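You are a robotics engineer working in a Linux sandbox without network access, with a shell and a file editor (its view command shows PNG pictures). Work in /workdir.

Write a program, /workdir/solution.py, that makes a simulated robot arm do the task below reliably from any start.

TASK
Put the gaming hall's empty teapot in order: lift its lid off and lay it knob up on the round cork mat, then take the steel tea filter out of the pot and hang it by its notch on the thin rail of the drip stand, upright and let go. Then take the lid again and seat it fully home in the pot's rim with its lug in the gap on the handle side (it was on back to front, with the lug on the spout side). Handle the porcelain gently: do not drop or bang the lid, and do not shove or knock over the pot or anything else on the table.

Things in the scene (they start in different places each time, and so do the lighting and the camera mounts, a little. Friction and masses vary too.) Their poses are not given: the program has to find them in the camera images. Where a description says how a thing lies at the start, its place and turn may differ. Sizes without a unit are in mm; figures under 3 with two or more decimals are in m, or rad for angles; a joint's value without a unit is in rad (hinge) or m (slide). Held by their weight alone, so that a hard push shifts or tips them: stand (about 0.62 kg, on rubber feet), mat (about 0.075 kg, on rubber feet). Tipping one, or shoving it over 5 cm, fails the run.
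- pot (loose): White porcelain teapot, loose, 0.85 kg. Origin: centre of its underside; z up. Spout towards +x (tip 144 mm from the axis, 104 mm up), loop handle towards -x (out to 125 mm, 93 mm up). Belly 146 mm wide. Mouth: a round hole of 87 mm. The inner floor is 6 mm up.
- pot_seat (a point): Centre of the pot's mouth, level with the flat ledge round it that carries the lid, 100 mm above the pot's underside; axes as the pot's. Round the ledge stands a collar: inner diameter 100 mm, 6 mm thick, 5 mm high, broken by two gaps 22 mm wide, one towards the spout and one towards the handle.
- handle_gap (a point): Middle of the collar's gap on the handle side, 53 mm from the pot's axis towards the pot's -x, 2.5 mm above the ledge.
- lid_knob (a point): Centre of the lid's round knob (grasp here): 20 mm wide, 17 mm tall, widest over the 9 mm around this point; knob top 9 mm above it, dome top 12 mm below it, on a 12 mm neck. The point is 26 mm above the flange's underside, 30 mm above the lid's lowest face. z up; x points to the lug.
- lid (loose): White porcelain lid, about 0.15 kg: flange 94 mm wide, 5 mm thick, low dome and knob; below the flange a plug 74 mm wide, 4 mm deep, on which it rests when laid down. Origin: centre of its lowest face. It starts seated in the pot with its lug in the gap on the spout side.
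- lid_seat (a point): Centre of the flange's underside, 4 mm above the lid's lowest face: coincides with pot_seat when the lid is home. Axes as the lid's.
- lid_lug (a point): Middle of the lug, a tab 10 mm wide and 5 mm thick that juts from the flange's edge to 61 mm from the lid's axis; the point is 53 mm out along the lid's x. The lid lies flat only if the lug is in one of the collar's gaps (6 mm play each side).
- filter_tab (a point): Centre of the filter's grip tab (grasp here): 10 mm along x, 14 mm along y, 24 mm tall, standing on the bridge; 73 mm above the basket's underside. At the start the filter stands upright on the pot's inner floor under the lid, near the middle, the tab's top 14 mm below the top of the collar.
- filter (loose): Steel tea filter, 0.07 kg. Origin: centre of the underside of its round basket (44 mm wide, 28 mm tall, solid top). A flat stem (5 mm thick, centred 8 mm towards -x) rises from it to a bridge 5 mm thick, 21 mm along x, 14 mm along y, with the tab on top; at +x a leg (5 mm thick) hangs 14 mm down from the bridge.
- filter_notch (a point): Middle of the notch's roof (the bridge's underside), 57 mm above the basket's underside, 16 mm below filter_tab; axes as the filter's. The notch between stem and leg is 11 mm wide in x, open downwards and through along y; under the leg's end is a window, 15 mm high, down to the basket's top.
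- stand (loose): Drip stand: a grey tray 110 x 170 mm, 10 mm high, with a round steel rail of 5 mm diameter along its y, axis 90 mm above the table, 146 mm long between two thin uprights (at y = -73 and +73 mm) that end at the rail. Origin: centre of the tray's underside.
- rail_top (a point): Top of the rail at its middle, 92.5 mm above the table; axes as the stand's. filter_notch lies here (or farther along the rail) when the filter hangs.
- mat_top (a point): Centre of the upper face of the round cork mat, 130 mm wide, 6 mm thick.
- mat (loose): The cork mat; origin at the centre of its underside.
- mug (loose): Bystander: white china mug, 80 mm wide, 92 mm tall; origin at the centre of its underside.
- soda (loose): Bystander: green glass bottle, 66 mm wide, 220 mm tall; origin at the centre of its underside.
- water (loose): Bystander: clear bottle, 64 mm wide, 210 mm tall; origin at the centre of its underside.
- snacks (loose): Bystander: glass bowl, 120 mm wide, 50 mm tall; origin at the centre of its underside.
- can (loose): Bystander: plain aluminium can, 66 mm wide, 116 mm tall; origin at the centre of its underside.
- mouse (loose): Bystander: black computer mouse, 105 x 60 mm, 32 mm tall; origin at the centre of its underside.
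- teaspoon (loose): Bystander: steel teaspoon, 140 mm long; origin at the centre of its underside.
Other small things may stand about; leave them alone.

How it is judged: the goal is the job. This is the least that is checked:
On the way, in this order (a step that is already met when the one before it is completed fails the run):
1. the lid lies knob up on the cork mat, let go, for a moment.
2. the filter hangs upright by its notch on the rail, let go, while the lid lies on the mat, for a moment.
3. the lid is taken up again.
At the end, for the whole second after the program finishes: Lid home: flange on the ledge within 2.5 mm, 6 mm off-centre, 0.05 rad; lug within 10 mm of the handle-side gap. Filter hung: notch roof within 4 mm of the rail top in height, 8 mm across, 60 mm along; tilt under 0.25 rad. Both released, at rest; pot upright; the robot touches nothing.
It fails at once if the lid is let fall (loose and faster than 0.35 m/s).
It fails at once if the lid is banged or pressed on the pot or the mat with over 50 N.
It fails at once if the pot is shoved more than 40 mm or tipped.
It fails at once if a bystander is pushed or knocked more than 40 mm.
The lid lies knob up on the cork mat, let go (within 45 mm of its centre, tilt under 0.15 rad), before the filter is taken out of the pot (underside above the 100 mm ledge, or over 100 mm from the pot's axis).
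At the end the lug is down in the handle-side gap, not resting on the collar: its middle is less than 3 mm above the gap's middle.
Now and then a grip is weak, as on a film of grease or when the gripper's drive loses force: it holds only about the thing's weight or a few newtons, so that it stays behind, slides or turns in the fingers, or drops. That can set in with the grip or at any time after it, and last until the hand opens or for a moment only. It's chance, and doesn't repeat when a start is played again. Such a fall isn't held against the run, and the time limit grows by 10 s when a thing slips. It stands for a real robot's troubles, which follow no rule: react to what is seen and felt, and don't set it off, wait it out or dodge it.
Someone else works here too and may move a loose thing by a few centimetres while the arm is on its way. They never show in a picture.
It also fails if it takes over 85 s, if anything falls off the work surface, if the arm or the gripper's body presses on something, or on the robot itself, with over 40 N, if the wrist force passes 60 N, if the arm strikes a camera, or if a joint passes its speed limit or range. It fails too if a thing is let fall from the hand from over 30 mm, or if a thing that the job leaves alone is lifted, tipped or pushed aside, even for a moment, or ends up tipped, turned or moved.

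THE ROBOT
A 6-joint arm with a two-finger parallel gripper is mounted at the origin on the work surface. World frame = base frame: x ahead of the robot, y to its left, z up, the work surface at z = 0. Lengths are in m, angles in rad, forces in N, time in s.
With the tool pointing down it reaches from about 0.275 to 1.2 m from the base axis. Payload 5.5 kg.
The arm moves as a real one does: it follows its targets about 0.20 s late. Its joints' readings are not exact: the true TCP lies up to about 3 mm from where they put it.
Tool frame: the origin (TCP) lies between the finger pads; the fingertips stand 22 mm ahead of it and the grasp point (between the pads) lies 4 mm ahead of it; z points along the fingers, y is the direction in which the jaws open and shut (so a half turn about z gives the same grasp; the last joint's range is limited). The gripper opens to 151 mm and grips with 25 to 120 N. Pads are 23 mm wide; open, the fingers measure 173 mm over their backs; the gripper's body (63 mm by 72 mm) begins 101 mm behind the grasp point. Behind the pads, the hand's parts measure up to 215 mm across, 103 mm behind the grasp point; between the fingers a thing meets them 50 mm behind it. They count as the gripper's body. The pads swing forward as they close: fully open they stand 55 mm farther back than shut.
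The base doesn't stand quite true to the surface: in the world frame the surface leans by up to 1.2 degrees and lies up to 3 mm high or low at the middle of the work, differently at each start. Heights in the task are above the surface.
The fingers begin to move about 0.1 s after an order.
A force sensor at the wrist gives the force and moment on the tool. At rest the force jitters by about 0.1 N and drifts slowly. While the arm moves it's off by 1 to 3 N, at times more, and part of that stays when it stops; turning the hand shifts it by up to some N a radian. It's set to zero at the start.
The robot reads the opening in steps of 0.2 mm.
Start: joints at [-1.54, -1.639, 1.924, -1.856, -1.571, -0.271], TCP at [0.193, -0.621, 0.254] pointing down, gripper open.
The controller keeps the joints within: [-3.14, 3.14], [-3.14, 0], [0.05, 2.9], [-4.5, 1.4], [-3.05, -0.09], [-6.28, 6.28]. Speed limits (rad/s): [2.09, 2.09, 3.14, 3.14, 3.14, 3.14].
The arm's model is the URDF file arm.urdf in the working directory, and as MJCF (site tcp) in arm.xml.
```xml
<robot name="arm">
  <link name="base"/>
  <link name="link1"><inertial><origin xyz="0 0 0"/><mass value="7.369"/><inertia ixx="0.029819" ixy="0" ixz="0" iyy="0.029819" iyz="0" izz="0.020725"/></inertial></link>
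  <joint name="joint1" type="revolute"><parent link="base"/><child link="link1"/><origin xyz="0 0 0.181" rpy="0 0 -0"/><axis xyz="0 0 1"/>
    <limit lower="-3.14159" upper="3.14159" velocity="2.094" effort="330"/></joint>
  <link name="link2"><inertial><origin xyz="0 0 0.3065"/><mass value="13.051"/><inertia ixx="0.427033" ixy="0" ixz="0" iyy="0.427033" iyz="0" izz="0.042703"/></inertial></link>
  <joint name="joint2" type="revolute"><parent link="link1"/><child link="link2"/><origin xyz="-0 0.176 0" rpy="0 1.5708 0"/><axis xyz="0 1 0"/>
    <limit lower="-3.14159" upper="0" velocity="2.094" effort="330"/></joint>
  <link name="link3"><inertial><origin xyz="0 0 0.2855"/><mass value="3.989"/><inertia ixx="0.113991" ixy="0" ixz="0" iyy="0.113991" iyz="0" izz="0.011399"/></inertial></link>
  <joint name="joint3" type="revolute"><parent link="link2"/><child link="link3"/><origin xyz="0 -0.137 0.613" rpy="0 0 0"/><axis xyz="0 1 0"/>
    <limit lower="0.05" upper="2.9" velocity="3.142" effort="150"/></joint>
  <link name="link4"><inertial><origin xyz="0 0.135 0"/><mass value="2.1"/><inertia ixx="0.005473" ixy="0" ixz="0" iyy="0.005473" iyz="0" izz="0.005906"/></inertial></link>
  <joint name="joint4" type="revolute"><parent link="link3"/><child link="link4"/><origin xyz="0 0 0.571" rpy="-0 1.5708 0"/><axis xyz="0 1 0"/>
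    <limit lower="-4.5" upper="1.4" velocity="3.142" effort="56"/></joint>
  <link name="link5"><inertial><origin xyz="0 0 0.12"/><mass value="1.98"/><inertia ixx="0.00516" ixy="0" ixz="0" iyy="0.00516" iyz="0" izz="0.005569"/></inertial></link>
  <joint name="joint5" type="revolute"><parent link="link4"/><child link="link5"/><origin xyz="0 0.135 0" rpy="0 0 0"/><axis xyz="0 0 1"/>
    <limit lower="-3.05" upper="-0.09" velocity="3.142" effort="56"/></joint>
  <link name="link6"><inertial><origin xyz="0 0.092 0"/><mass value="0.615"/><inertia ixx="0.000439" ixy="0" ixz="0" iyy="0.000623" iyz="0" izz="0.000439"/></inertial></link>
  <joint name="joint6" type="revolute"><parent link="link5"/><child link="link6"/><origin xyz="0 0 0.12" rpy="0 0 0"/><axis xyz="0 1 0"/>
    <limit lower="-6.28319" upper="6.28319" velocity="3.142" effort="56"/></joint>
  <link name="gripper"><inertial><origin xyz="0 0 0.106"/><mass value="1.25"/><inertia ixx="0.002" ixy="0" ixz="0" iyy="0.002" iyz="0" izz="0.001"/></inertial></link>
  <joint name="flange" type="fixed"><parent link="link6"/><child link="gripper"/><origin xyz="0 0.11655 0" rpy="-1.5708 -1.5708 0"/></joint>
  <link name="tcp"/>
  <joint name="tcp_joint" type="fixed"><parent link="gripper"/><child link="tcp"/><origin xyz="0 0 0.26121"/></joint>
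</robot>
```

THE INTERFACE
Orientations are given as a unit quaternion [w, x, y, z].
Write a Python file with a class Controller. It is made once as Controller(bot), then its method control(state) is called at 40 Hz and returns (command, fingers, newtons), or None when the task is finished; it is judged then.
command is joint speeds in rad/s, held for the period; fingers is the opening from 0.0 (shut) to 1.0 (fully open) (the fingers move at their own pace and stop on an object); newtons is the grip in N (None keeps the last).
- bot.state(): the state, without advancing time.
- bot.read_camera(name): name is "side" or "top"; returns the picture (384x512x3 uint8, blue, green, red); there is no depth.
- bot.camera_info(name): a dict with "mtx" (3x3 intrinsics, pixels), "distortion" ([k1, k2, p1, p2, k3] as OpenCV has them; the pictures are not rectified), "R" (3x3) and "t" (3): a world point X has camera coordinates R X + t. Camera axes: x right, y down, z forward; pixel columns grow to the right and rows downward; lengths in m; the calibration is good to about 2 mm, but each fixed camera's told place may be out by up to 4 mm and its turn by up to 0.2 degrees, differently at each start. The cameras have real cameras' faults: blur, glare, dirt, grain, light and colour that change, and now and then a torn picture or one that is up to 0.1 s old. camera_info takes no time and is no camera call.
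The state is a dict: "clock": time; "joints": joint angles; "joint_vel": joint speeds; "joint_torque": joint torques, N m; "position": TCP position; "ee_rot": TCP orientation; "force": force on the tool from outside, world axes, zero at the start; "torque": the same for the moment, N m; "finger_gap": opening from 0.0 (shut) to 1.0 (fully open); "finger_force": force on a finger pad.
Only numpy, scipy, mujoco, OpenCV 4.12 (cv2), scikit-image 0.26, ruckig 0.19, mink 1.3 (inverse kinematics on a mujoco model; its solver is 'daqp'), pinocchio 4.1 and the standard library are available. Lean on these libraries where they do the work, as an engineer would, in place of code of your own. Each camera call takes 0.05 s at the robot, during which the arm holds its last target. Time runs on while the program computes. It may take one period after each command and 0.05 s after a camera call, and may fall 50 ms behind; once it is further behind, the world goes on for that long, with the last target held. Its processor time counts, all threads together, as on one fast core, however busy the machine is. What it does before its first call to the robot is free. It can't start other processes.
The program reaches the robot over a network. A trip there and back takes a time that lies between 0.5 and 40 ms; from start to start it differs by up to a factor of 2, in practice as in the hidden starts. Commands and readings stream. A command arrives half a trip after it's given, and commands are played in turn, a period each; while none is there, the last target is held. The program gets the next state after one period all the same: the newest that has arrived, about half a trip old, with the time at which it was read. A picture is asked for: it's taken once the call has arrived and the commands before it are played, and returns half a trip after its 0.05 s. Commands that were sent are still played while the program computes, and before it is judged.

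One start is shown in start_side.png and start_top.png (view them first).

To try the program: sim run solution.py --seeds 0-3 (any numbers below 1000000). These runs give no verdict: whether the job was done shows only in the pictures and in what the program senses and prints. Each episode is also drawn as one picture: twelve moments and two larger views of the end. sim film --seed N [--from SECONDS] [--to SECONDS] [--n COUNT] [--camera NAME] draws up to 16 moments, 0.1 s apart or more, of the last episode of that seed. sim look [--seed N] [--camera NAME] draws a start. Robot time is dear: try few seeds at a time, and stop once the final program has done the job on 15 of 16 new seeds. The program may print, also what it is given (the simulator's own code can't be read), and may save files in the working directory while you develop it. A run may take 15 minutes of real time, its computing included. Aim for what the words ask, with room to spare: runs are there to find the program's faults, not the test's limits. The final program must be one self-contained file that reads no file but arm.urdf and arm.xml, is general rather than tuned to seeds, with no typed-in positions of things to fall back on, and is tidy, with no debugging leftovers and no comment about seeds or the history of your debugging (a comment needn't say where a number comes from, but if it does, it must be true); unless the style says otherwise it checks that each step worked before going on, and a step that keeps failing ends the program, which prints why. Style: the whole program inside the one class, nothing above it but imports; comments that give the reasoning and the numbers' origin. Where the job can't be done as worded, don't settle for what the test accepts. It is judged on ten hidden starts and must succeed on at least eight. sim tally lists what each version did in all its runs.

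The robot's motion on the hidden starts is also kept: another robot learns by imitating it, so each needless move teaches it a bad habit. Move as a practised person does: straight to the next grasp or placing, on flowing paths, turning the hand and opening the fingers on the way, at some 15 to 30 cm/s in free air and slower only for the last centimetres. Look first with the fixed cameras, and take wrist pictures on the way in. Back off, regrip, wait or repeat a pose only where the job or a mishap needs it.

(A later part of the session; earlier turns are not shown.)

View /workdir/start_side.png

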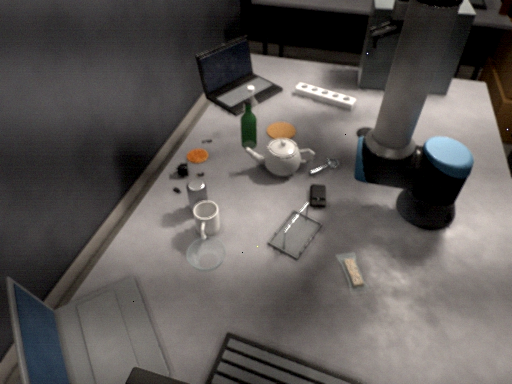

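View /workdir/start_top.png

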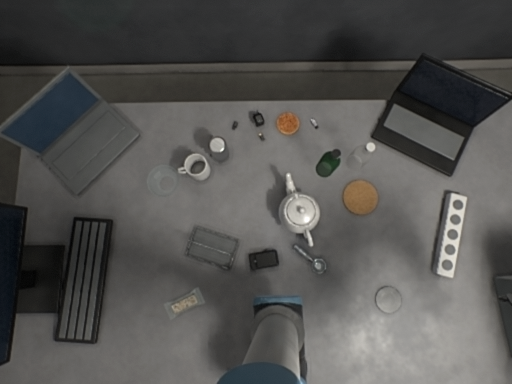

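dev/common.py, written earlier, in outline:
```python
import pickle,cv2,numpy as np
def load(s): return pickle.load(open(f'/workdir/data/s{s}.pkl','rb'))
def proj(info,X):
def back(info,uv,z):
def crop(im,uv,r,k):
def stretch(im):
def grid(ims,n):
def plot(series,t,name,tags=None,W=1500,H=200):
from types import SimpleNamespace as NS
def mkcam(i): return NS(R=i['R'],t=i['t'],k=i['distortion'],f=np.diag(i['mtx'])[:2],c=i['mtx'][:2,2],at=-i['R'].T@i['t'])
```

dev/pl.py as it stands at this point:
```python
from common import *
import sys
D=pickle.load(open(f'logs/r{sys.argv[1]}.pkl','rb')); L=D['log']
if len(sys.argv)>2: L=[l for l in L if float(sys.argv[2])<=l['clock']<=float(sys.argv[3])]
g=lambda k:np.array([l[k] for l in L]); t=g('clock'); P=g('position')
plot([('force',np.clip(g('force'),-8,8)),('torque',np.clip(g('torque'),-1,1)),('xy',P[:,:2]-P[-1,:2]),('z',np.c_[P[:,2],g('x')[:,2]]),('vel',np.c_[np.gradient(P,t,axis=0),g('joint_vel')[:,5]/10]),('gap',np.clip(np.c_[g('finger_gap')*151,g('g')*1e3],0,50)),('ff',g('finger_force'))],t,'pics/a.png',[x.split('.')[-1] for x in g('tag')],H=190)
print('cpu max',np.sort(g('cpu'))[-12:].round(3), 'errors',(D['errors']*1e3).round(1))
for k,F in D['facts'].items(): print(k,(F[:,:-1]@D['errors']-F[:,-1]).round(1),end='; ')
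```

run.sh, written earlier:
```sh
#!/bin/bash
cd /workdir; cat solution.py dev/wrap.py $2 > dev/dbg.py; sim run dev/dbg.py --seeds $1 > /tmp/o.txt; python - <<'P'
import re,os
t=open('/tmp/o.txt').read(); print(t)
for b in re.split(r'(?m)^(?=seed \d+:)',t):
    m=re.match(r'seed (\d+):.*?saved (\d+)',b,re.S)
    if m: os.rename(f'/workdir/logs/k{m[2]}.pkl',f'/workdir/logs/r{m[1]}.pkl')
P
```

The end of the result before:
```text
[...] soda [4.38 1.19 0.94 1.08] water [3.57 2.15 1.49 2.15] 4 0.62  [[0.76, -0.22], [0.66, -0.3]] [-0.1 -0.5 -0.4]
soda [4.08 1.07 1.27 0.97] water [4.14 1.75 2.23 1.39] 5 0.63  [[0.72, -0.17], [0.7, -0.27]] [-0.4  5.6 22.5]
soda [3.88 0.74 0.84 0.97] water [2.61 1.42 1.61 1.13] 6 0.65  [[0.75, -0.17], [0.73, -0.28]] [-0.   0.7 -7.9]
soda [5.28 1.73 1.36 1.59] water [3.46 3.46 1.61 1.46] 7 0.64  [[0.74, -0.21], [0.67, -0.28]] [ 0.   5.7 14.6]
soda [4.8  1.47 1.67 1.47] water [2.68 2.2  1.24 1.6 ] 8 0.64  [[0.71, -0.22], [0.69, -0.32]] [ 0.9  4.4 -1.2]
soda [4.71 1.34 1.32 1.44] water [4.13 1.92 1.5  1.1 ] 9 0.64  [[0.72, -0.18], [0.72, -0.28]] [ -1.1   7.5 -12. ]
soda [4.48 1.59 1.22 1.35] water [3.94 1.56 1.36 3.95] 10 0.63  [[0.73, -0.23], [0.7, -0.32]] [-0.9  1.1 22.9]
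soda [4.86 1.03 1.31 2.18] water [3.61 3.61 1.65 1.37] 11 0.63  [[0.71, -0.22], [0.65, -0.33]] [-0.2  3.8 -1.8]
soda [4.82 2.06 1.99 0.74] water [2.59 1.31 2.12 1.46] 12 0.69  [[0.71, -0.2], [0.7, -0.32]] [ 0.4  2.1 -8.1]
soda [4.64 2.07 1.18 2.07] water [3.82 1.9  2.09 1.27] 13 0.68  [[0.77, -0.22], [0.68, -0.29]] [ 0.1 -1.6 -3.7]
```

```bash
cd /workdir; dev/run.sh 2,4-10 dev/hook1.py | grep -v "follow\|^gap" | cut -c1-220
```

```text
seed 2: ran (37.75 s, 0.78 s of it while the program computed)
  peaks (forces smoothed over 0.04 s; joint_speed as a share of its limit): {'wrist_N': 19.88, 'joint_speed': 0.86}; upsets: ['mat was moved 19 mm at 7.3 s']
  printed:
    gap 0.015772891246684347
    mat touch -0.0015824312793103548 False
    sight side 1.53 0.88 [  6.7  12.3   0.  -48.3]
    sight top 1.87 0.64 [  7.3  10.7   0.  -55. ]
    filter 96.0 [-1.5   3.75  0.  ] [0.48 0.47 0.46 0.43 0.37 0.27 0.16 0.17 0.25 0.36 0.46 0.49]
    gap 0.006452546419098143
    depth -0.012981903140538962
    rise 0.011758722456971904
    depth -0.010631565448625238
    depth 0.007124874873498624
    drop 0.019317693378994943 rail 0.00636092463870816
    sight top 2.24 1.0 [  7.   11.7   0.  -45. ]
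    gap 0.015952128647214854
    seat 0.00012496919549292995 True
    saved 052078
seed 4: ran (38.02 s, 0.8 s of it while the program computed)
  peaks (forces smoothed over 0.04 s; joint_speed as a share of its limit): {'wrist_N': 22.83, 'joint_speed': 0.7}
  printed:
    gap 0.01631060344827586
    mat touch 0.0004512879298270711 False
    sight side 1.35 0.8 [ -1.3  -0.3   0.  -43.3]
    sight top 1.7 0.04 [  -1.6   -0.9    0.  -315. ]
    filter 154.0 [ 5.25 -1.5   0.  ] [0.24 0.35 0.4  0.41 0.4  0.38 0.37 0.37 0.31 0.2  0.09 0.13]
    gap 0.006990258620689655
    depth -0.013815521061347365
    rise 0.008529016794134342
    depth -0.011423829456940073
    depth 0.00626892394026339
    drop 0.01976604125145867 rail 0.0026611948539456975
    sight top 2.34 1.0 [ -1.    1.    0.  -33.3]
    gap 0.01631060344827586
    seat 0.004971934570429409 False
    away [0.04569079 0.00468076 0.        ] [-0.32519912  1.24328185  6.43485947]
    seat 0.000333386260939067 False
    saved 073774
seed 5: ran (41.22 s, 0.79 s of it while the program computed)
  peaks (forces smoothed over 0.04 s; joint_speed as a share of its limit): {'wrist_N': 18.41, 'joint_speed': 0.7}
  printed:
    gap 0.015772891246684347
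    mat touch 0.0016102369377753722 False
    sight side 1.64 0.86 [  0.6   5.    0.  -38.3]
    sight top 0.45 0.12 [ -5.1   2.1   0.  365. ]
    filter 40.0 [2.25 0.75 0.  ] [0.28 0.17 0.1  0.08 0.16 0.26 0.31 0.34 0.37 0.36 0.39 0.36]
    gap 0.006452546419098143
    depth -0.01225817279260621
    rise 0.007352548025402611
    depth -0.009933964250350204
    depth 0.006705876612068005
    drop 0.019319947993111083 rail 0.0018973856575334597
    sight top 2.55 1.0 [ 0.   6.7  0.  23.3]
    gap 0.015952128647214854
    seat 0.0045354078598121295 False
    away [-0.95078764 -0.3613825   0.        ] [ 0.78969168 -0.65873664  0.12683221]
    seat 0.0052982651290579275 False
    away [ 0.03461901 -0.020393    0.        ] [-0.55676443  0.68475065  6.0707873 ]
    seat 0.004756796854802348 False
    away [ 0.0397658  -0.01602388  0.        ] [0.36633173 1.33047046 5.91614347]
    seat 0.0042451505458305505 False
    away [ 0.00721218 -0.01913191  0.        ] [-0.94695794  2.21807239  4.18832967]
    seat 0.004908191749695673 False
    away [ 0.00099978 -0.01152914  0.        ] [-1.06097818  0.92090358  5.80680478]
    Could not seat the lid: the lid stays on the collar
    Could not seat the lid: lost
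    Could not seat the lid: lost
    Could not seat the lid: lost
    Stopped: four tries to seat the lid failed
    saved 072648
seed 6: ran (35.65 s, 0.79 s of it while the program computed)
  peaks (forces smoothed over 0.04 s; joint_speed as a share of its limit): {'wrist_N': 19.64, 'joint_speed': 0.89}
  printed:
    gap 0.01631060344827586
    mat touch 0.0012691225880718526 False
    sight side 1.3 0.86 [-0.3 -2.3  0.  18.3]
    sight top 2.07 0.45 [ 3.00e-01 -2.70e+00  0.00e+00  3.65e+02]
    filter 56.0 [ 2.25 -5.25  0.  ] [0.46 0.47 0.38 0.33 0.31 0.37 0.42 0.42 0.4  0.35 0.4  0.46]
    gap 0.006811021220159152
    depth -0.012997716890758855
    rise 0.010555530732678398
    depth -0.010596356815635486
    depth 0.006852587437126017
    drop 0.0193474417874831 rail 0.005147270973186846
    sight top 2.35 1.0 [  0.7  -2.4   0.  -16.7]
    gap 0.016489840848806368
    seat 0.00041776770613799474 False
    saved 053021
seed 7: ran (36.54 s, 0.72 s of it while the program computed)
  peaks (forces smoothed over 0.04 s; joint_speed as a share of its limit): {'wrist_N': 22.41, 'joint_speed': 0.7}
  printed:
    gap 0.016131366047745357
    mat touch 0.0008053806133001898 False
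    sight side 1.54 0.86 [ 1.4  1.3  0.  66.7]
    sight top 2.12 0.07 [  -0.3    0.3    0.  -248.3]
    filter 129.0 [4.5 0.  0. ] [0.4  0.47 0.58 0.53 0.44 0.4  0.32 0.23 0.15 0.14 0.19 0.31]
    gap 0.007527970822281167
    depth -0.013026478798183909
    rise 0.004949398043553543
    depth 0.00415370999097542
    drop 0.01978946895849333 rail -0.0009046346056784532
    sight top 2.22 1.0 [ 0.3  0.3  0.  43.3]
    gap 0.01631060344827586
    seat 0.0032237197385084904 True
    away [ 0.02263087 -0.0091733   0.        ] [-3.25756957  0.34689889 14.82751893]
    seat 0.003203660568943112 True
    away [ 0.02538343 -0.00518128  0.        ] [-4.04939598  1.53410734 13.16679322]
    saved 070048
seed 8: ran (35.11 s, 0.77 s of it while the program computed)
  peaks (forces smoothed over 0.04 s; joint_speed as a share of its limit): {'wrist_N': 23.7, 'joint_speed': 0.7}; upsets: ['mat was moved 16 mm at 6.5 s']
  printed:
    gap 0.015952128647214854
    mat touch 0.0013671591370607097 False
    sight side 1.72 0.84 [ -1.7  -4.6   0.  -43.3]
    sight top 2.73 0.23 [ 0.  -3.7  0.  -6.7]
    filter 151.0 [-5.25 -1.5   0.  ] [0.25 0.3  0.34 0.36 0.37 0.36 0.34 0.31 0.26 0.16 0.08 0.14]
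    gap 0.006452546419098143
    depth -0.012245423177931388
    rise 0.008962553358178249
    depth -0.010567681250431874
    depth 0.0071570049421868735
    drop 0.01932376337726871 rail 0.0035321190334787755
    sight top 2.3 1.0 [ -0.3  -4.3   0.  -11.7]
    gap 0.016131366047745357
    seat -0.0001479666357832865 False
    saved 039705
seed 9: ran (32.97 s, 0.73 s of it while the program computed)
  peaks (forces smoothed over 0.04 s; joint_speed as a share of its limit): {'wrist_N': 18.15, 'joint_speed': 0.87}; upsets: ['mat was moved 22 mm at 3.2 s']
  printed:
    gap 0.01631060344827586
    mat touch 0.0012686088890649094 False
    sight side 1.78 0.86 [  4.3  12.6   0.  110. ]
    sight top 2.02 0.43 [  4.7  11.3   0.  210. ]
    filter 161.0 [-4.5  -5.25  0.  ] [0.16 0.25 0.3  0.32 0.32 0.33 0.34 0.32 0.29 0.21 0.13 0.11]
    gap 0.007348733421750663
    depth -0.015270466880014056
    rise 0.010148703515518498
    depth -0.012886754796543241
    depth 0.005168222246700095
    drop 0.01934271495830575 rail 0.00474646321948366
    sight top 2.26 1.0 [ 4.6 10.4  0.  68.3]
    gap 0.016489840848806368
    Could not seat the lid: it slipped out of the fingers
    Could not seat the lid: lost
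    Could not seat the lid: lost
    Could not seat the lid: lost
    Stopped: four tries to seat the lid failed
    saved 083857
seed 10: ran (33.21 s, 0.88 s of it while the program computed)
  peaks (forces smoothed over 0.04 s; joint_speed as a share of its limit): {'wrist_N': 20.21, 'joint_speed': 0.7}
  printed:
    gap 0.016131366047745357
    mat touch -0.0007431868144641487 False
    sight side 1.99 0.84 [-0.7  3.3  0.  60. ]
    sight top 1.4 0.43 [  -1.3    5.     0.  -328.3]
    filter 144.0 [3.   6.75 0.  ] [0.31 0.34 0.36 0.36 0.39 0.38 0.35 0.31 0.25 0.16 0.15 0.22]
    gap 0.007348733421750663
    depth -0.012979996776470264
    rise 0.00972774141802532
    depth -0.01124305638943077
    depth 0.006201413407527378
    drop 0.019777481325512145 rail 0.0039015635818740874
    sight top 2.64 1.0 [-0.7  5.3  0.  48.3]
    gap 0.016131366047745357
    Could not seat the lid: it slipped out of the fingers
    Could not seat the lid: lost
    Could not seat the lid: lost
    Could not seat the lid: lost
    Stopped: four tries to seat the lid failed
    saved 042768
seed 2 drawn, picture: /workdir/pics/film_30_2.png
seed 4 drawn, picture: /workdir/pics/film_30_4.png
seed 5 drawn, picture: /workdir/pics/film_30_5.png
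seed 6 drawn, picture: /workdir/pics/film_30_6.png
seed 7 drawn, picture: /workdir/pics/film_30_7.png
seed 8 drawn, picture: /workdir/pics/film_30_8.png
seed 9 drawn, picture: /workdir/pics/film_30_9.png
seed 10 drawn, picture: /workdir/pics/film_30_10.png
8 run
```

```bash
cd /workdir; cat > dev/p4.py <<'E'
from common import *
import sys
rows=[]
for s in sys.argv[1:]:
    D=pickle.load(open(f'logs/r{s}.pkl','rb')); L=D['log']
    i=[i for i,l in enumerate(L) if l['tag'].endswith('grip')][-1]; L=L[i-20:i+200]
    g=lambda k:np.array([l[k] for l in L]); t=g('clock')
    plot([(s+' gap(r) ff/2(g) fz(b) z',np.c_[np.clip(g('finger_gap')*151,0,25),g('finger_force')/2,np.clip(g('force')[:,2],-5,20),g('position')[:,2]*100])],t,'pics/a.png',[x.split('.')[-1] for x in g('tag')],H=240); rows.append(cv2.imread('pics/a.png'))
cv2.imwrite('pics/a.png',np.vstack(rows))
E
python dev/p4.py 2 7 9 10 5; python - <<'E'
import sys; sys.path.insert(0,'dev')
from common import *
o=[]
for s in (2,7,9,10,5,4):
    D=pickle.load(open(f'logs/r{s}.pkl','rb')); P=D['pics']; I=D['info']; T=D['things']
    X=T['pot']['pose'][:3]+[0,0,.08]; r=24
    if s in(9,10): X=(X+T['lid']['pose'][:3])/2; r=96
    for c in('top','side'): o.append(stretch(crop([p[3] for p in P if p[1]==c][-1].astype(np.float32),proj(I[c],X),r,192/r)))
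cv2.imwrite('pics/b.png',grid(o,4))
for s in (2,4,5,6,7,8,9,10):
    D=pickle.load(open(f'logs/r{s}.pkl','rb')); a,y,h=D['label']; L=D['log']
    yg=[l for l in L if l['tag']=='hang_filter.take_filter.grip'][-1]['x'][3]
    f=np.degrees(np.arctan2(a[1],a[0])-y+yg); w=lambda x:round((x+180)%360-180)
    print(s,'filter',w(f),'pot',w(np.degrees(D['things']['pot']['pose'][3])),'rel',w(f-np.degrees(D['things']['pot']['pose'][3])),'stand',w(np.degrees(D['things']['stand']['pose'][3])),(D['errors']*1e3).round(1)[15:])
E
```

View /workdir/pics/a.png

View /workdir/pics/b.png

```text
2 filter -84 pot -43 rel -41 stand 5 [-2.3 17.7  1.6  5.4]
4 filter -26 pot -23 rel -3 stand -7 [-0.1 -1.  -0.1  0.3]
5 filter 40 pot 25 rel 15 stand -7 [-0.8  0.1 24.5  3.2]
6 filter 56 pot 5 rel 52 stand 16 [ 0.3 -3.2 -8.1 -1.1]
7 filter -51 pot -7 rel -44 stand 3 [-0.   2.5 16.3  0.2]
8 filter -29 pot 4 rel -33 stand -5 [ 1.1  1.3  2.8 -2.4]
9 filter -19 pot 29 rel -48 stand 15 [ -1.9   6.3 -15.    5.1]
10 filter -36 pot -26 rel -10 stand 24 [-0.9  2.  21.8  2.5]
```

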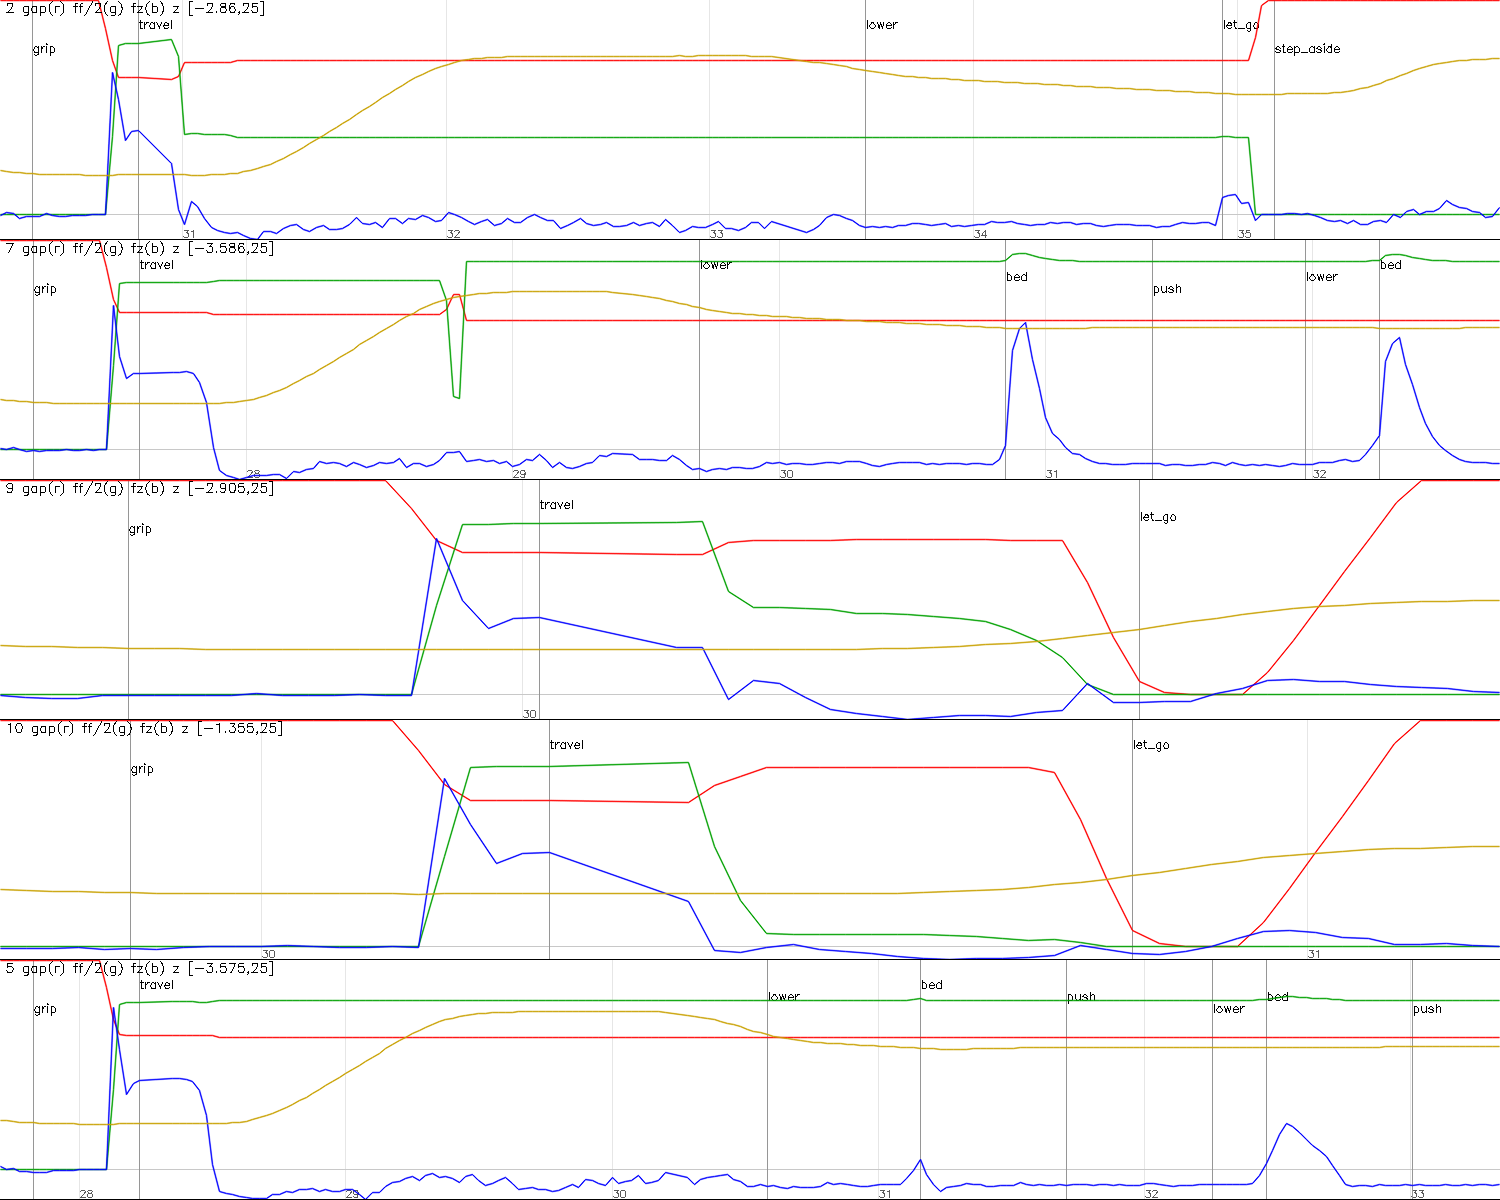

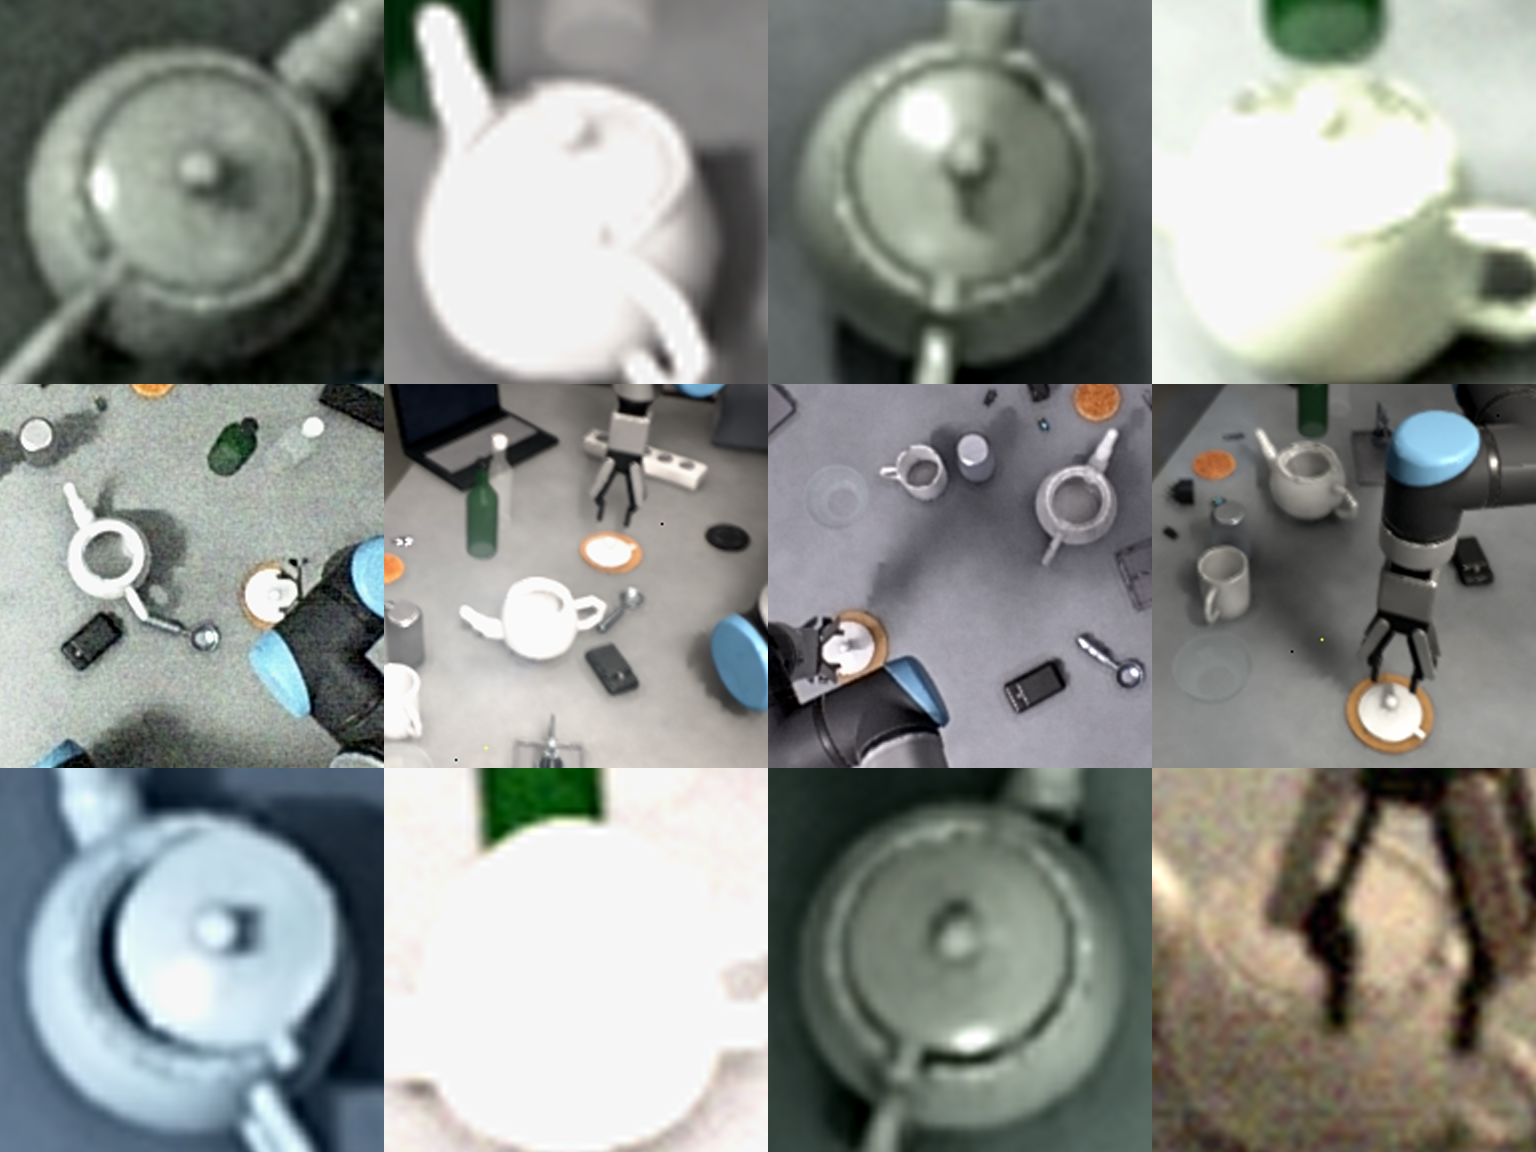

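```bash
cd /workdir; grep -A26 "^seed [45]:" /tmp/o.txt | grep "follow\|^seed" | sed 's/.*follow/follow/' | cut -c1-150; python - <<'E'
import sys; sys.path.insert(0,'dev')
from common import *
np.set_printoptions(suppress=True,precision=3,linewidth=200)
for s in (4,5):
    D=pickle.load(open(f'logs/r{s}.pkl','rb')); L=D['log']
    print(s,(D['errors']*1e3).round(1))
    for k,F in D['facts'].items(): print(k,(F[:,:-1]@D['errors']-F[:,-1]).round(1),end='; ')
    print()
    for t in('lay_lid.take_lid.grip','seat_lid.bed.lower'): print(t,[l for l in L if l['tag']==t][-1 if 'grip' in t else 0]['position'].round(4))
    B=[l for l in L if 'bed' in l['tag']]; f0=np.mean([np.r_[l['force'],l['torque']] for l in B[8:16]],0)
    for l in B[16:]:
        w=np.r_[l['force'],l['torque']]-f0
        if w[2]>1.2: m=w[3:]-np.cross([0,0,-.3],w[:3]); print(round(l['clock'],2),l['position']*1e3,w,np.array([-m[1],m[0]])/w[2]*1e3)
E
python dev/pl.py 5 30 39
```

View /workdir/pics/a.png

```text
seed 4: ran (38.02 s, 0.8 s of it while the program computed)
follow pot t=4.4 seen 0.92 stays 0.50 [ 0.  -0.4  0.   0.8] moves 0.50 [   1.    -0.6    0.  -110. ]
follow mat t=7.8 seen 0.96 stays 1.05 [ 0.3 -1.   0.   0. ] moves 1.05 [ 0.3 -1.   0.   0. ]
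follow open pot t=9.5 seen 1.00 stays 1.55 [-1.3  0.7  0.  -4.6] moves 1.55 [-1.3  0.7  0.  -4.6]
follow open pot t=11.5 seen 0.70 stays 0.62 [ 1.  -0.6  0.   4.6] moves 0.61 [  2.1   4.3   0.  -46.2]
follow stand t=15.6 seen 1.35 stays 0.67 [0.3 0.  0.  0. ] moves 0.67 [0.3 0.  0.  0. ]
follow open pot t=25.4 seen 1.00 stays 1.44 [-0.7 -0.3  0.   0. ] moves 1.44 [-0.7 -0.3  0.   0. ]
follow lid t=28.9 seen 1.00 stays 1.70 [-0.7  0.   0.   0. ] moves 1.70 [-0.7  0.   0.   0. ]
follow open pot t=30.5 seen 1.00 stays 1.46 [0.3 0.  0.  0. ] moves 1.46 [0.3 0.  0.  0. ]
follow open pot t=32.6 seen 0.80 stays 0.25 [-3.9  2.6  0.  22.3] moves 0.30 [-1.000e-01  1.430e+01  0.000e+00  1.546e+02]
seed 5: ran (41.22 s, 0.79 s of it while the program computed)
follow pot t=4.1 seen 1.10 stays 0.66 [-1.7  0.4  0.   2.3] moves 0.66 [-1.7  0.4  0.   2.3]
follow mat t=7.6 seen 1.23 stays 2.09 [ 0.6 -0.6  0.   0. ] moves 2.09 [ 0.6 -0.6  0.   0. ]
follow open pot t=9.3 seen 1.00 stays 1.69 [-0.4  0.3  0.   0. ] moves 1.69 [-0.4  0.3  0.   0. ]
follow open pot t=11.2 seen 0.77 stays 0.71 [  0.7  -1.3   0.  -25.4] moves 0.71 [  0.7  -1.3   0.  -26.2]
follow stand t=14.8 seen 1.14 stays 1.43 [ 0.3 -0.3  0.   3.3] moves 1.43 [ 0.3 -0.3  0.   3.3]
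follow open pot t=24.5 seen 1.00 stays 1.65 [-0.6  0.   0.   0. ] moves 1.65 [-0.6  0.   0.   0. ]
follow lid t=26.6 seen 1.00 stays 1.63 [ -0.3  -2.7   0.  -31.7] moves 1.66 [   0.7   -3.7    0.  -105. ]
follow open pot t=28.2 seen 1.00 stays 1.61 [0.3 0.  0.  0. ] moves 1.61 [0.3 0.  0.  0. ]
follow open pot t=30.2 seen 0.82 stays 0.57 [  2.1  -1.7   0.  -16.2] moves 0.57 [  2.1  -1.7   0.  -16.2]
4 [ 0.8 -0.  -0.  -0.1 -0.7  0.6 -0.1 -0.1  0.2 -0.  -0.  -0.9  0.3 -0.1  0.  -0.1 -1.  -0.1  0.3]
pot [-0.3 -0.2]; mat [ 0.4 -0.4]; stand [-0.9  0.1]; grasp [-0.]; heights [-0.1]; laid side [-0.2 -0.5]; laid top [-0.   0.2]; 
lay_lid.take_lid.grip [0.569 0.112 0.141]
seat_lid.bed.lower [0.567 0.115 0.161]
33.46 [567.746 112.315 145.788] [ 0.324  0.612  3.288  0.168  0.041 -0.012] [-42.175  -4.598]
33.48 [567.84 112.3  145.5 ] [-0.394  0.953  4.985  0.238  0.273 -0.026] [-31.052  -9.57 ]
33.51 [567.946 112.318 145.203] [-0.379  1.209  6.65   0.322  0.406 -0.034] [-43.907  -6.079]
33.53 [568.027 112.318 144.985] [ 0.037  1.33   7.365  0.413  0.341 -0.033] [-47.807   1.927]
33.56 [568.057 112.324 144.941] [-0.399  1.165  7.4    0.376  0.532 -0.05 ] [-55.767   3.543]
33.58 [568.074 112.327 145.044] [-0.84   0.936  6.998  0.32   0.655 -0.031] [-57.617   5.556]
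33.61 [568.026 112.319 145.146] [-1.056  0.758  6.243  0.246  0.666 -0.03 ] [-55.884   2.947]
33.63 [568.006 112.298 145.29 ] [-0.866  0.511  5.643  0.177  0.564 -0.027] [-53.865   4.209]
33.66 [567.993 112.297 145.416] [-0.634  0.437  4.956  0.114  0.483 -0.018] [-59.069  -3.393]
33.68 [567.974 112.286 145.538] [-0.374  0.225  4.344  0.079  0.404 -0.026] [-67.146   2.749]
33.71 [567.956 112.293 145.668] [-0.348  0.032  3.678  0.04   0.342 -0.012] [-64.701   8.363]
33.73 [567.918 112.292 145.804] [-0.295 -0.145  2.875  0.005  0.261 -0.001] [-60.091  16.905]
33.76 [567.858 112.277 145.935] [-0.189 -0.016  2.086 -0.022  0.189 -0.003] [-63.519  -8.385]
33.78 [567.838 112.263 146.103] [ 0.062 -0.097  1.442 -0.031  0.106 -0.001] [-86.089  -1.246]
5 [ 0.3 -1.  -0.8 -0.8 -0.2 -0.1 -0.4 -0.7  1.5 -2.4  0.3 -0.3 -0.1 -0.7  0.  -0.8  0.1 24.5  3.2]
pot [-0.9  0.7]; mat [0.4 0.4]; stand [ 0.  -1.7]; grasp [-0.1]; heights [-0.3]; laid side [ 0.3 -0.5]; laid top [-0.1  0.4]; 
lay_lid.take_lid.grip [ 0.657 -0.011  0.141]
seat_lid.bed.lower [ 0.655 -0.013  0.161]
31.13 [656.295 -14.029 144.866] [ 0.166 -0.298  1.771 -0.12  -0.095  0.014] [ 25.321 -17.066]
31.16 [656.374 -14.063 144.516] [ 0.396 -0.613  3.037 -0.21  -0.058  0.034] [-19.983  -8.61 ]
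31.18 [656.468 -14.1   144.216] [ 1.271 -0.812  1.287  0.006 -0.331  0.012] [-38.811 194.256]
32.46 [652.085 -15.556 145.278] [-0.01   0.382  2.584  0.14   0.053 -0.005] [-19.175   9.95 ]
32.48 [652.138 -15.565 145.159] [-0.249  0.457  4.19   0.229  0.204 -0.004] [-30.858  21.982]
32.51 [652.189 -15.58  144.998] [-0.612  0.537  6.019  0.322  0.362 -0.014] [-29.602  26.792]
32.53 [652.261 -15.599 144.908] [-0.547  0.874  7.393  0.402  0.435 -0.007] [-36.635  18.886]
32.56 [652.284 -15.589 144.904] [-0.978  0.707  6.991  0.325  0.563 -0.01 ] [-38.55   16.128]
32.58 [652.273 -15.608 144.921] [-0.943  0.475  6.34   0.223  0.552 -0.01 ] [-42.518  12.745]
32.61 [652.264 -15.631 145.004] [-0.847  0.319  5.434  0.18   0.5   -0.017] [-45.309  15.52 ]
32.63 [652.243 -15.631 145.07 ] [-0.818  0.234  4.703  0.16   0.428 -0.015] [-38.786  19.037]
32.66 [652.209 -15.634 145.116] [-0.719  0.088  4.079  0.116  0.331 -0.003] [-28.177  21.913]
32.68 [652.197 -15.627 145.176] [-0.459  0.051  3.407  0.059  0.242 -0.014] [-30.479  12.873]
32.71 [652.166 -15.626 145.249] [-0.295 -0.087  2.396  0.016  0.143 -0.015] [-22.737  17.653]
33.88 [655.704 -17.817 145.006] [-0.089 -0.005  1.598  0.055  0.05  -0.01 ] [-14.673  35.214]
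33.91 [655.762 -17.824 144.737] [ 0.289  0.174  3.186  0.129 -0.01  -0.023] [-24.068  23.982]
33.93 [655.851 -17.832 144.498] [ 0.316  0.414  4.549  0.247  0.084 -0.02 ] [-39.31   27.113]
33.96 [655.943 -17.847 144.247] [ 0.354  0.972  5.957  0.421  0.134 -0.031] [-40.262  21.747]
33.98 [656.009 -17.838 144.032] [ 0.399  1.642  6.703  0.649  0.112 -0.037] [-34.54   23.272]
34.01 [656.032 -17.814 143.976] [ 0.131  1.615  6.53   0.577  0.217 -0.039] [-39.238  14.166]
34.03 [656.026 -17.817 144.055] [-0.204  1.137  6.188  0.411  0.303 -0.032] [-39.043  11.354]
34.06 [656.022 -17.84  144.177] [-0.207  0.947  5.676  0.316  0.33  -0.032] [-47.142   5.614]
34.08 [656.013 -17.841 144.301] [-0.36   0.741  4.972  0.237  0.327 -0.018] [-43.975   3.055]
34.11 [655.98  -17.852 144.391] [-0.229  0.577  4.314  0.176  0.299 -0.014] [-53.262   0.668]
34.13 [655.962 -17.86  144.499] [-0.1    0.486  3.842  0.117  0.244 -0.009] [-55.69   -7.416]
34.16 [655.928 -17.867 144.609] [0.036 0.196 3.239 0.009 0.165 0.005] [-54.293 -15.268]
34.18 [655.911 -17.886 144.738] [ 0.115 -0.079  2.597 -0.075  0.088 -0.002] [-47.06  -19.722]
34.21 [655.861 -17.878 144.877] [ 0.05  -0.119  1.969 -0.091  0.053  0.004] [-34.449 -28.134]
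34.23 [655.83  -17.863 145.017] [ 0.04  -0.08   1.478 -0.079  0.025  0.009] [-25.37  -37.514]
35.31 [659.756 -19.463 144.787] [-0.125  0.318  1.378  0.1    0.057  0.001] [-14.4     3.171]
35.33 [659.784 -19.464 144.515] [-0.57   0.613  1.998  0.251  0.179  0.003] [-4.129 33.737]
35.36 [659.799 -19.45  144.225] [-1.17   1.41   3.095  0.477  0.37   0.013] [-6.18  17.446]
35.38 [659.819 -19.414 143.91 ] [-1.83   2.434  4.37   0.803  0.542  0.021] [ 1.582 16.62 ]
35.41 [659.836 -19.36  143.594] [-0.992  2.498  4.672  0.745  0.345  0.021] [-10.195  -0.878]
35.43 [659.874 -19.382 143.361] [-0.571  2.058  4.056  0.688  0.164  0.024] [ 1.675 17.31 ]
35.46 [659.864 -19.356 143.268] [-0.777  2.143  4.25   0.703  0.201  0.02 ] [ 7.522 14.12 ]
35.48 [659.867 -19.371 143.325] [-0.559  1.389  4.014  0.442  0.211  0.021] [-10.641   6.257]
35.51 [659.866 -19.399 143.446] [-0.583  0.87   3.505  0.209  0.198  0.002] [ -6.679 -14.68 ]
35.53 [659.879 -19.445 143.585] [-0.673  0.872  3.229  0.179  0.209  0.012] [ -2.246 -25.667]
35.56 [659.886 -19.475 143.728] [-0.758  0.268  2.93   0.079  0.211 -0.007] [ 5.492 -0.364]
35.58 [659.875 -19.479 143.838] [-0.773  0.177  2.567  0.009  0.169 -0.009] [ 24.323 -17.016]
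35.61 [659.859 -19.497 143.965] [-0.535  0.054  2.105 -0.039  0.119 -0.014] [ 19.671 -26.176]
35.63 [659.845 -19.503 144.106] [-0.459  0.039  1.806 -0.043  0.109 -0.005] [ 15.854 -30.525]
35.66 [659.823 -19.494 144.267] [-0.411 -0.07   1.483 -0.068  0.059 -0.   ] [ 43.196 -31.625]
35.68 [659.808 -19.505 144.436] [-0.261 -0.106  1.222 -0.08   0.009  0.001] [ 56.398 -39.114]
35.71 [659.826 -19.503 144.62 ] [-0.245 -0.077  1.224 -0.06   0.002 -0.009] [ 57.965 -30.335]
36.66 [661.247 -23.602 145.167] [-0.122  0.18   1.369  0.055  0.001 -0.005] [25.678  1.013]
36.68 [661.275 -23.631 145.031] [-0.189  0.202  2.139  0.092 -0.001  0.004] [26.95  14.882]
36.71 [661.319 -23.633 144.888] [-0.336  0.347  3.172  0.157  0.035  0.002] [20.7   16.694]
36.73 [661.374 -23.652 144.7  ] [-0.532  0.699  4.874  0.243  0.116 -0.005] [8.98  6.742]
36.76 [661.447 -23.665 144.516] [-0.984  1.06   6.434  0.367  0.256  0.007] [6.17  7.686]
36.78 [661.502 -23.66  144.378] [-1.267  1.238  7.386  0.455  0.365 -0.006] [ 2.029 11.359]
36.81 [661.534 -23.664 144.372] [-1.464  1.054  7.297  0.383  0.475 -0.014] [-4.864  9.115]
36.83 [661.53  -23.694 144.419] [-1.299  0.416  5.989  0.087  0.384 -0.01 ] [ 0.864 -6.355]
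36.86 [661.514 -23.724 144.514] [-0.801 -0.387  4.538 -0.175  0.199  0.   ] [  9.03  -12.909]
36.88 [661.504 -23.76  144.583] [-0.541 -0.719  3.669 -0.318  0.062 -0.004] [ 27.215 -27.937]
36.91 [661.49  -23.773 144.653] [-0.399 -0.675  3.235 -0.279  0.029 -0.   ] [ 28.127 -23.774]
36.93 [661.474 -23.791 144.741] [-0.27  -0.555  2.861 -0.243 -0.006 -0.007] [ 30.291 -26.812]
36.96 [661.444 -23.774 144.83 ] [-0.148 -0.464  2.201 -0.216 -0.033 -0.004] [ 34.997 -34.756]
36.98 [661.406 -23.769 144.937] [-0.078 -0.298  1.717 -0.166 -0.025 -0.011] [ 28.296 -44.721]
37.01 [661.377 -23.732 145.074] [-0.047 -0.18   1.206 -0.094 -0.032 -0.01 ] [ 38.473 -32.82 ]
cpu max [0.001 0.001 0.001 0.001 0.001 0.001 0.001 0.001 0.001 0.001 0.012 0.026] errors [ 0.3 -1.  -0.8 -0.8 -0.2 -0.1 -0.4 -0.7  1.5 -2.4  0.3 -0.3 -0.1 -0.7
  0.  -0.8  0.1 24.5  3.2]
pot [-0.9  0.7]; mat [0.4 0.4]; stand [ 0.  -1.7]; grasp [-0.1]; heights [-0.3]; laid side [ 0.3 -0.5]; laid top [-0.1  0.4];
```

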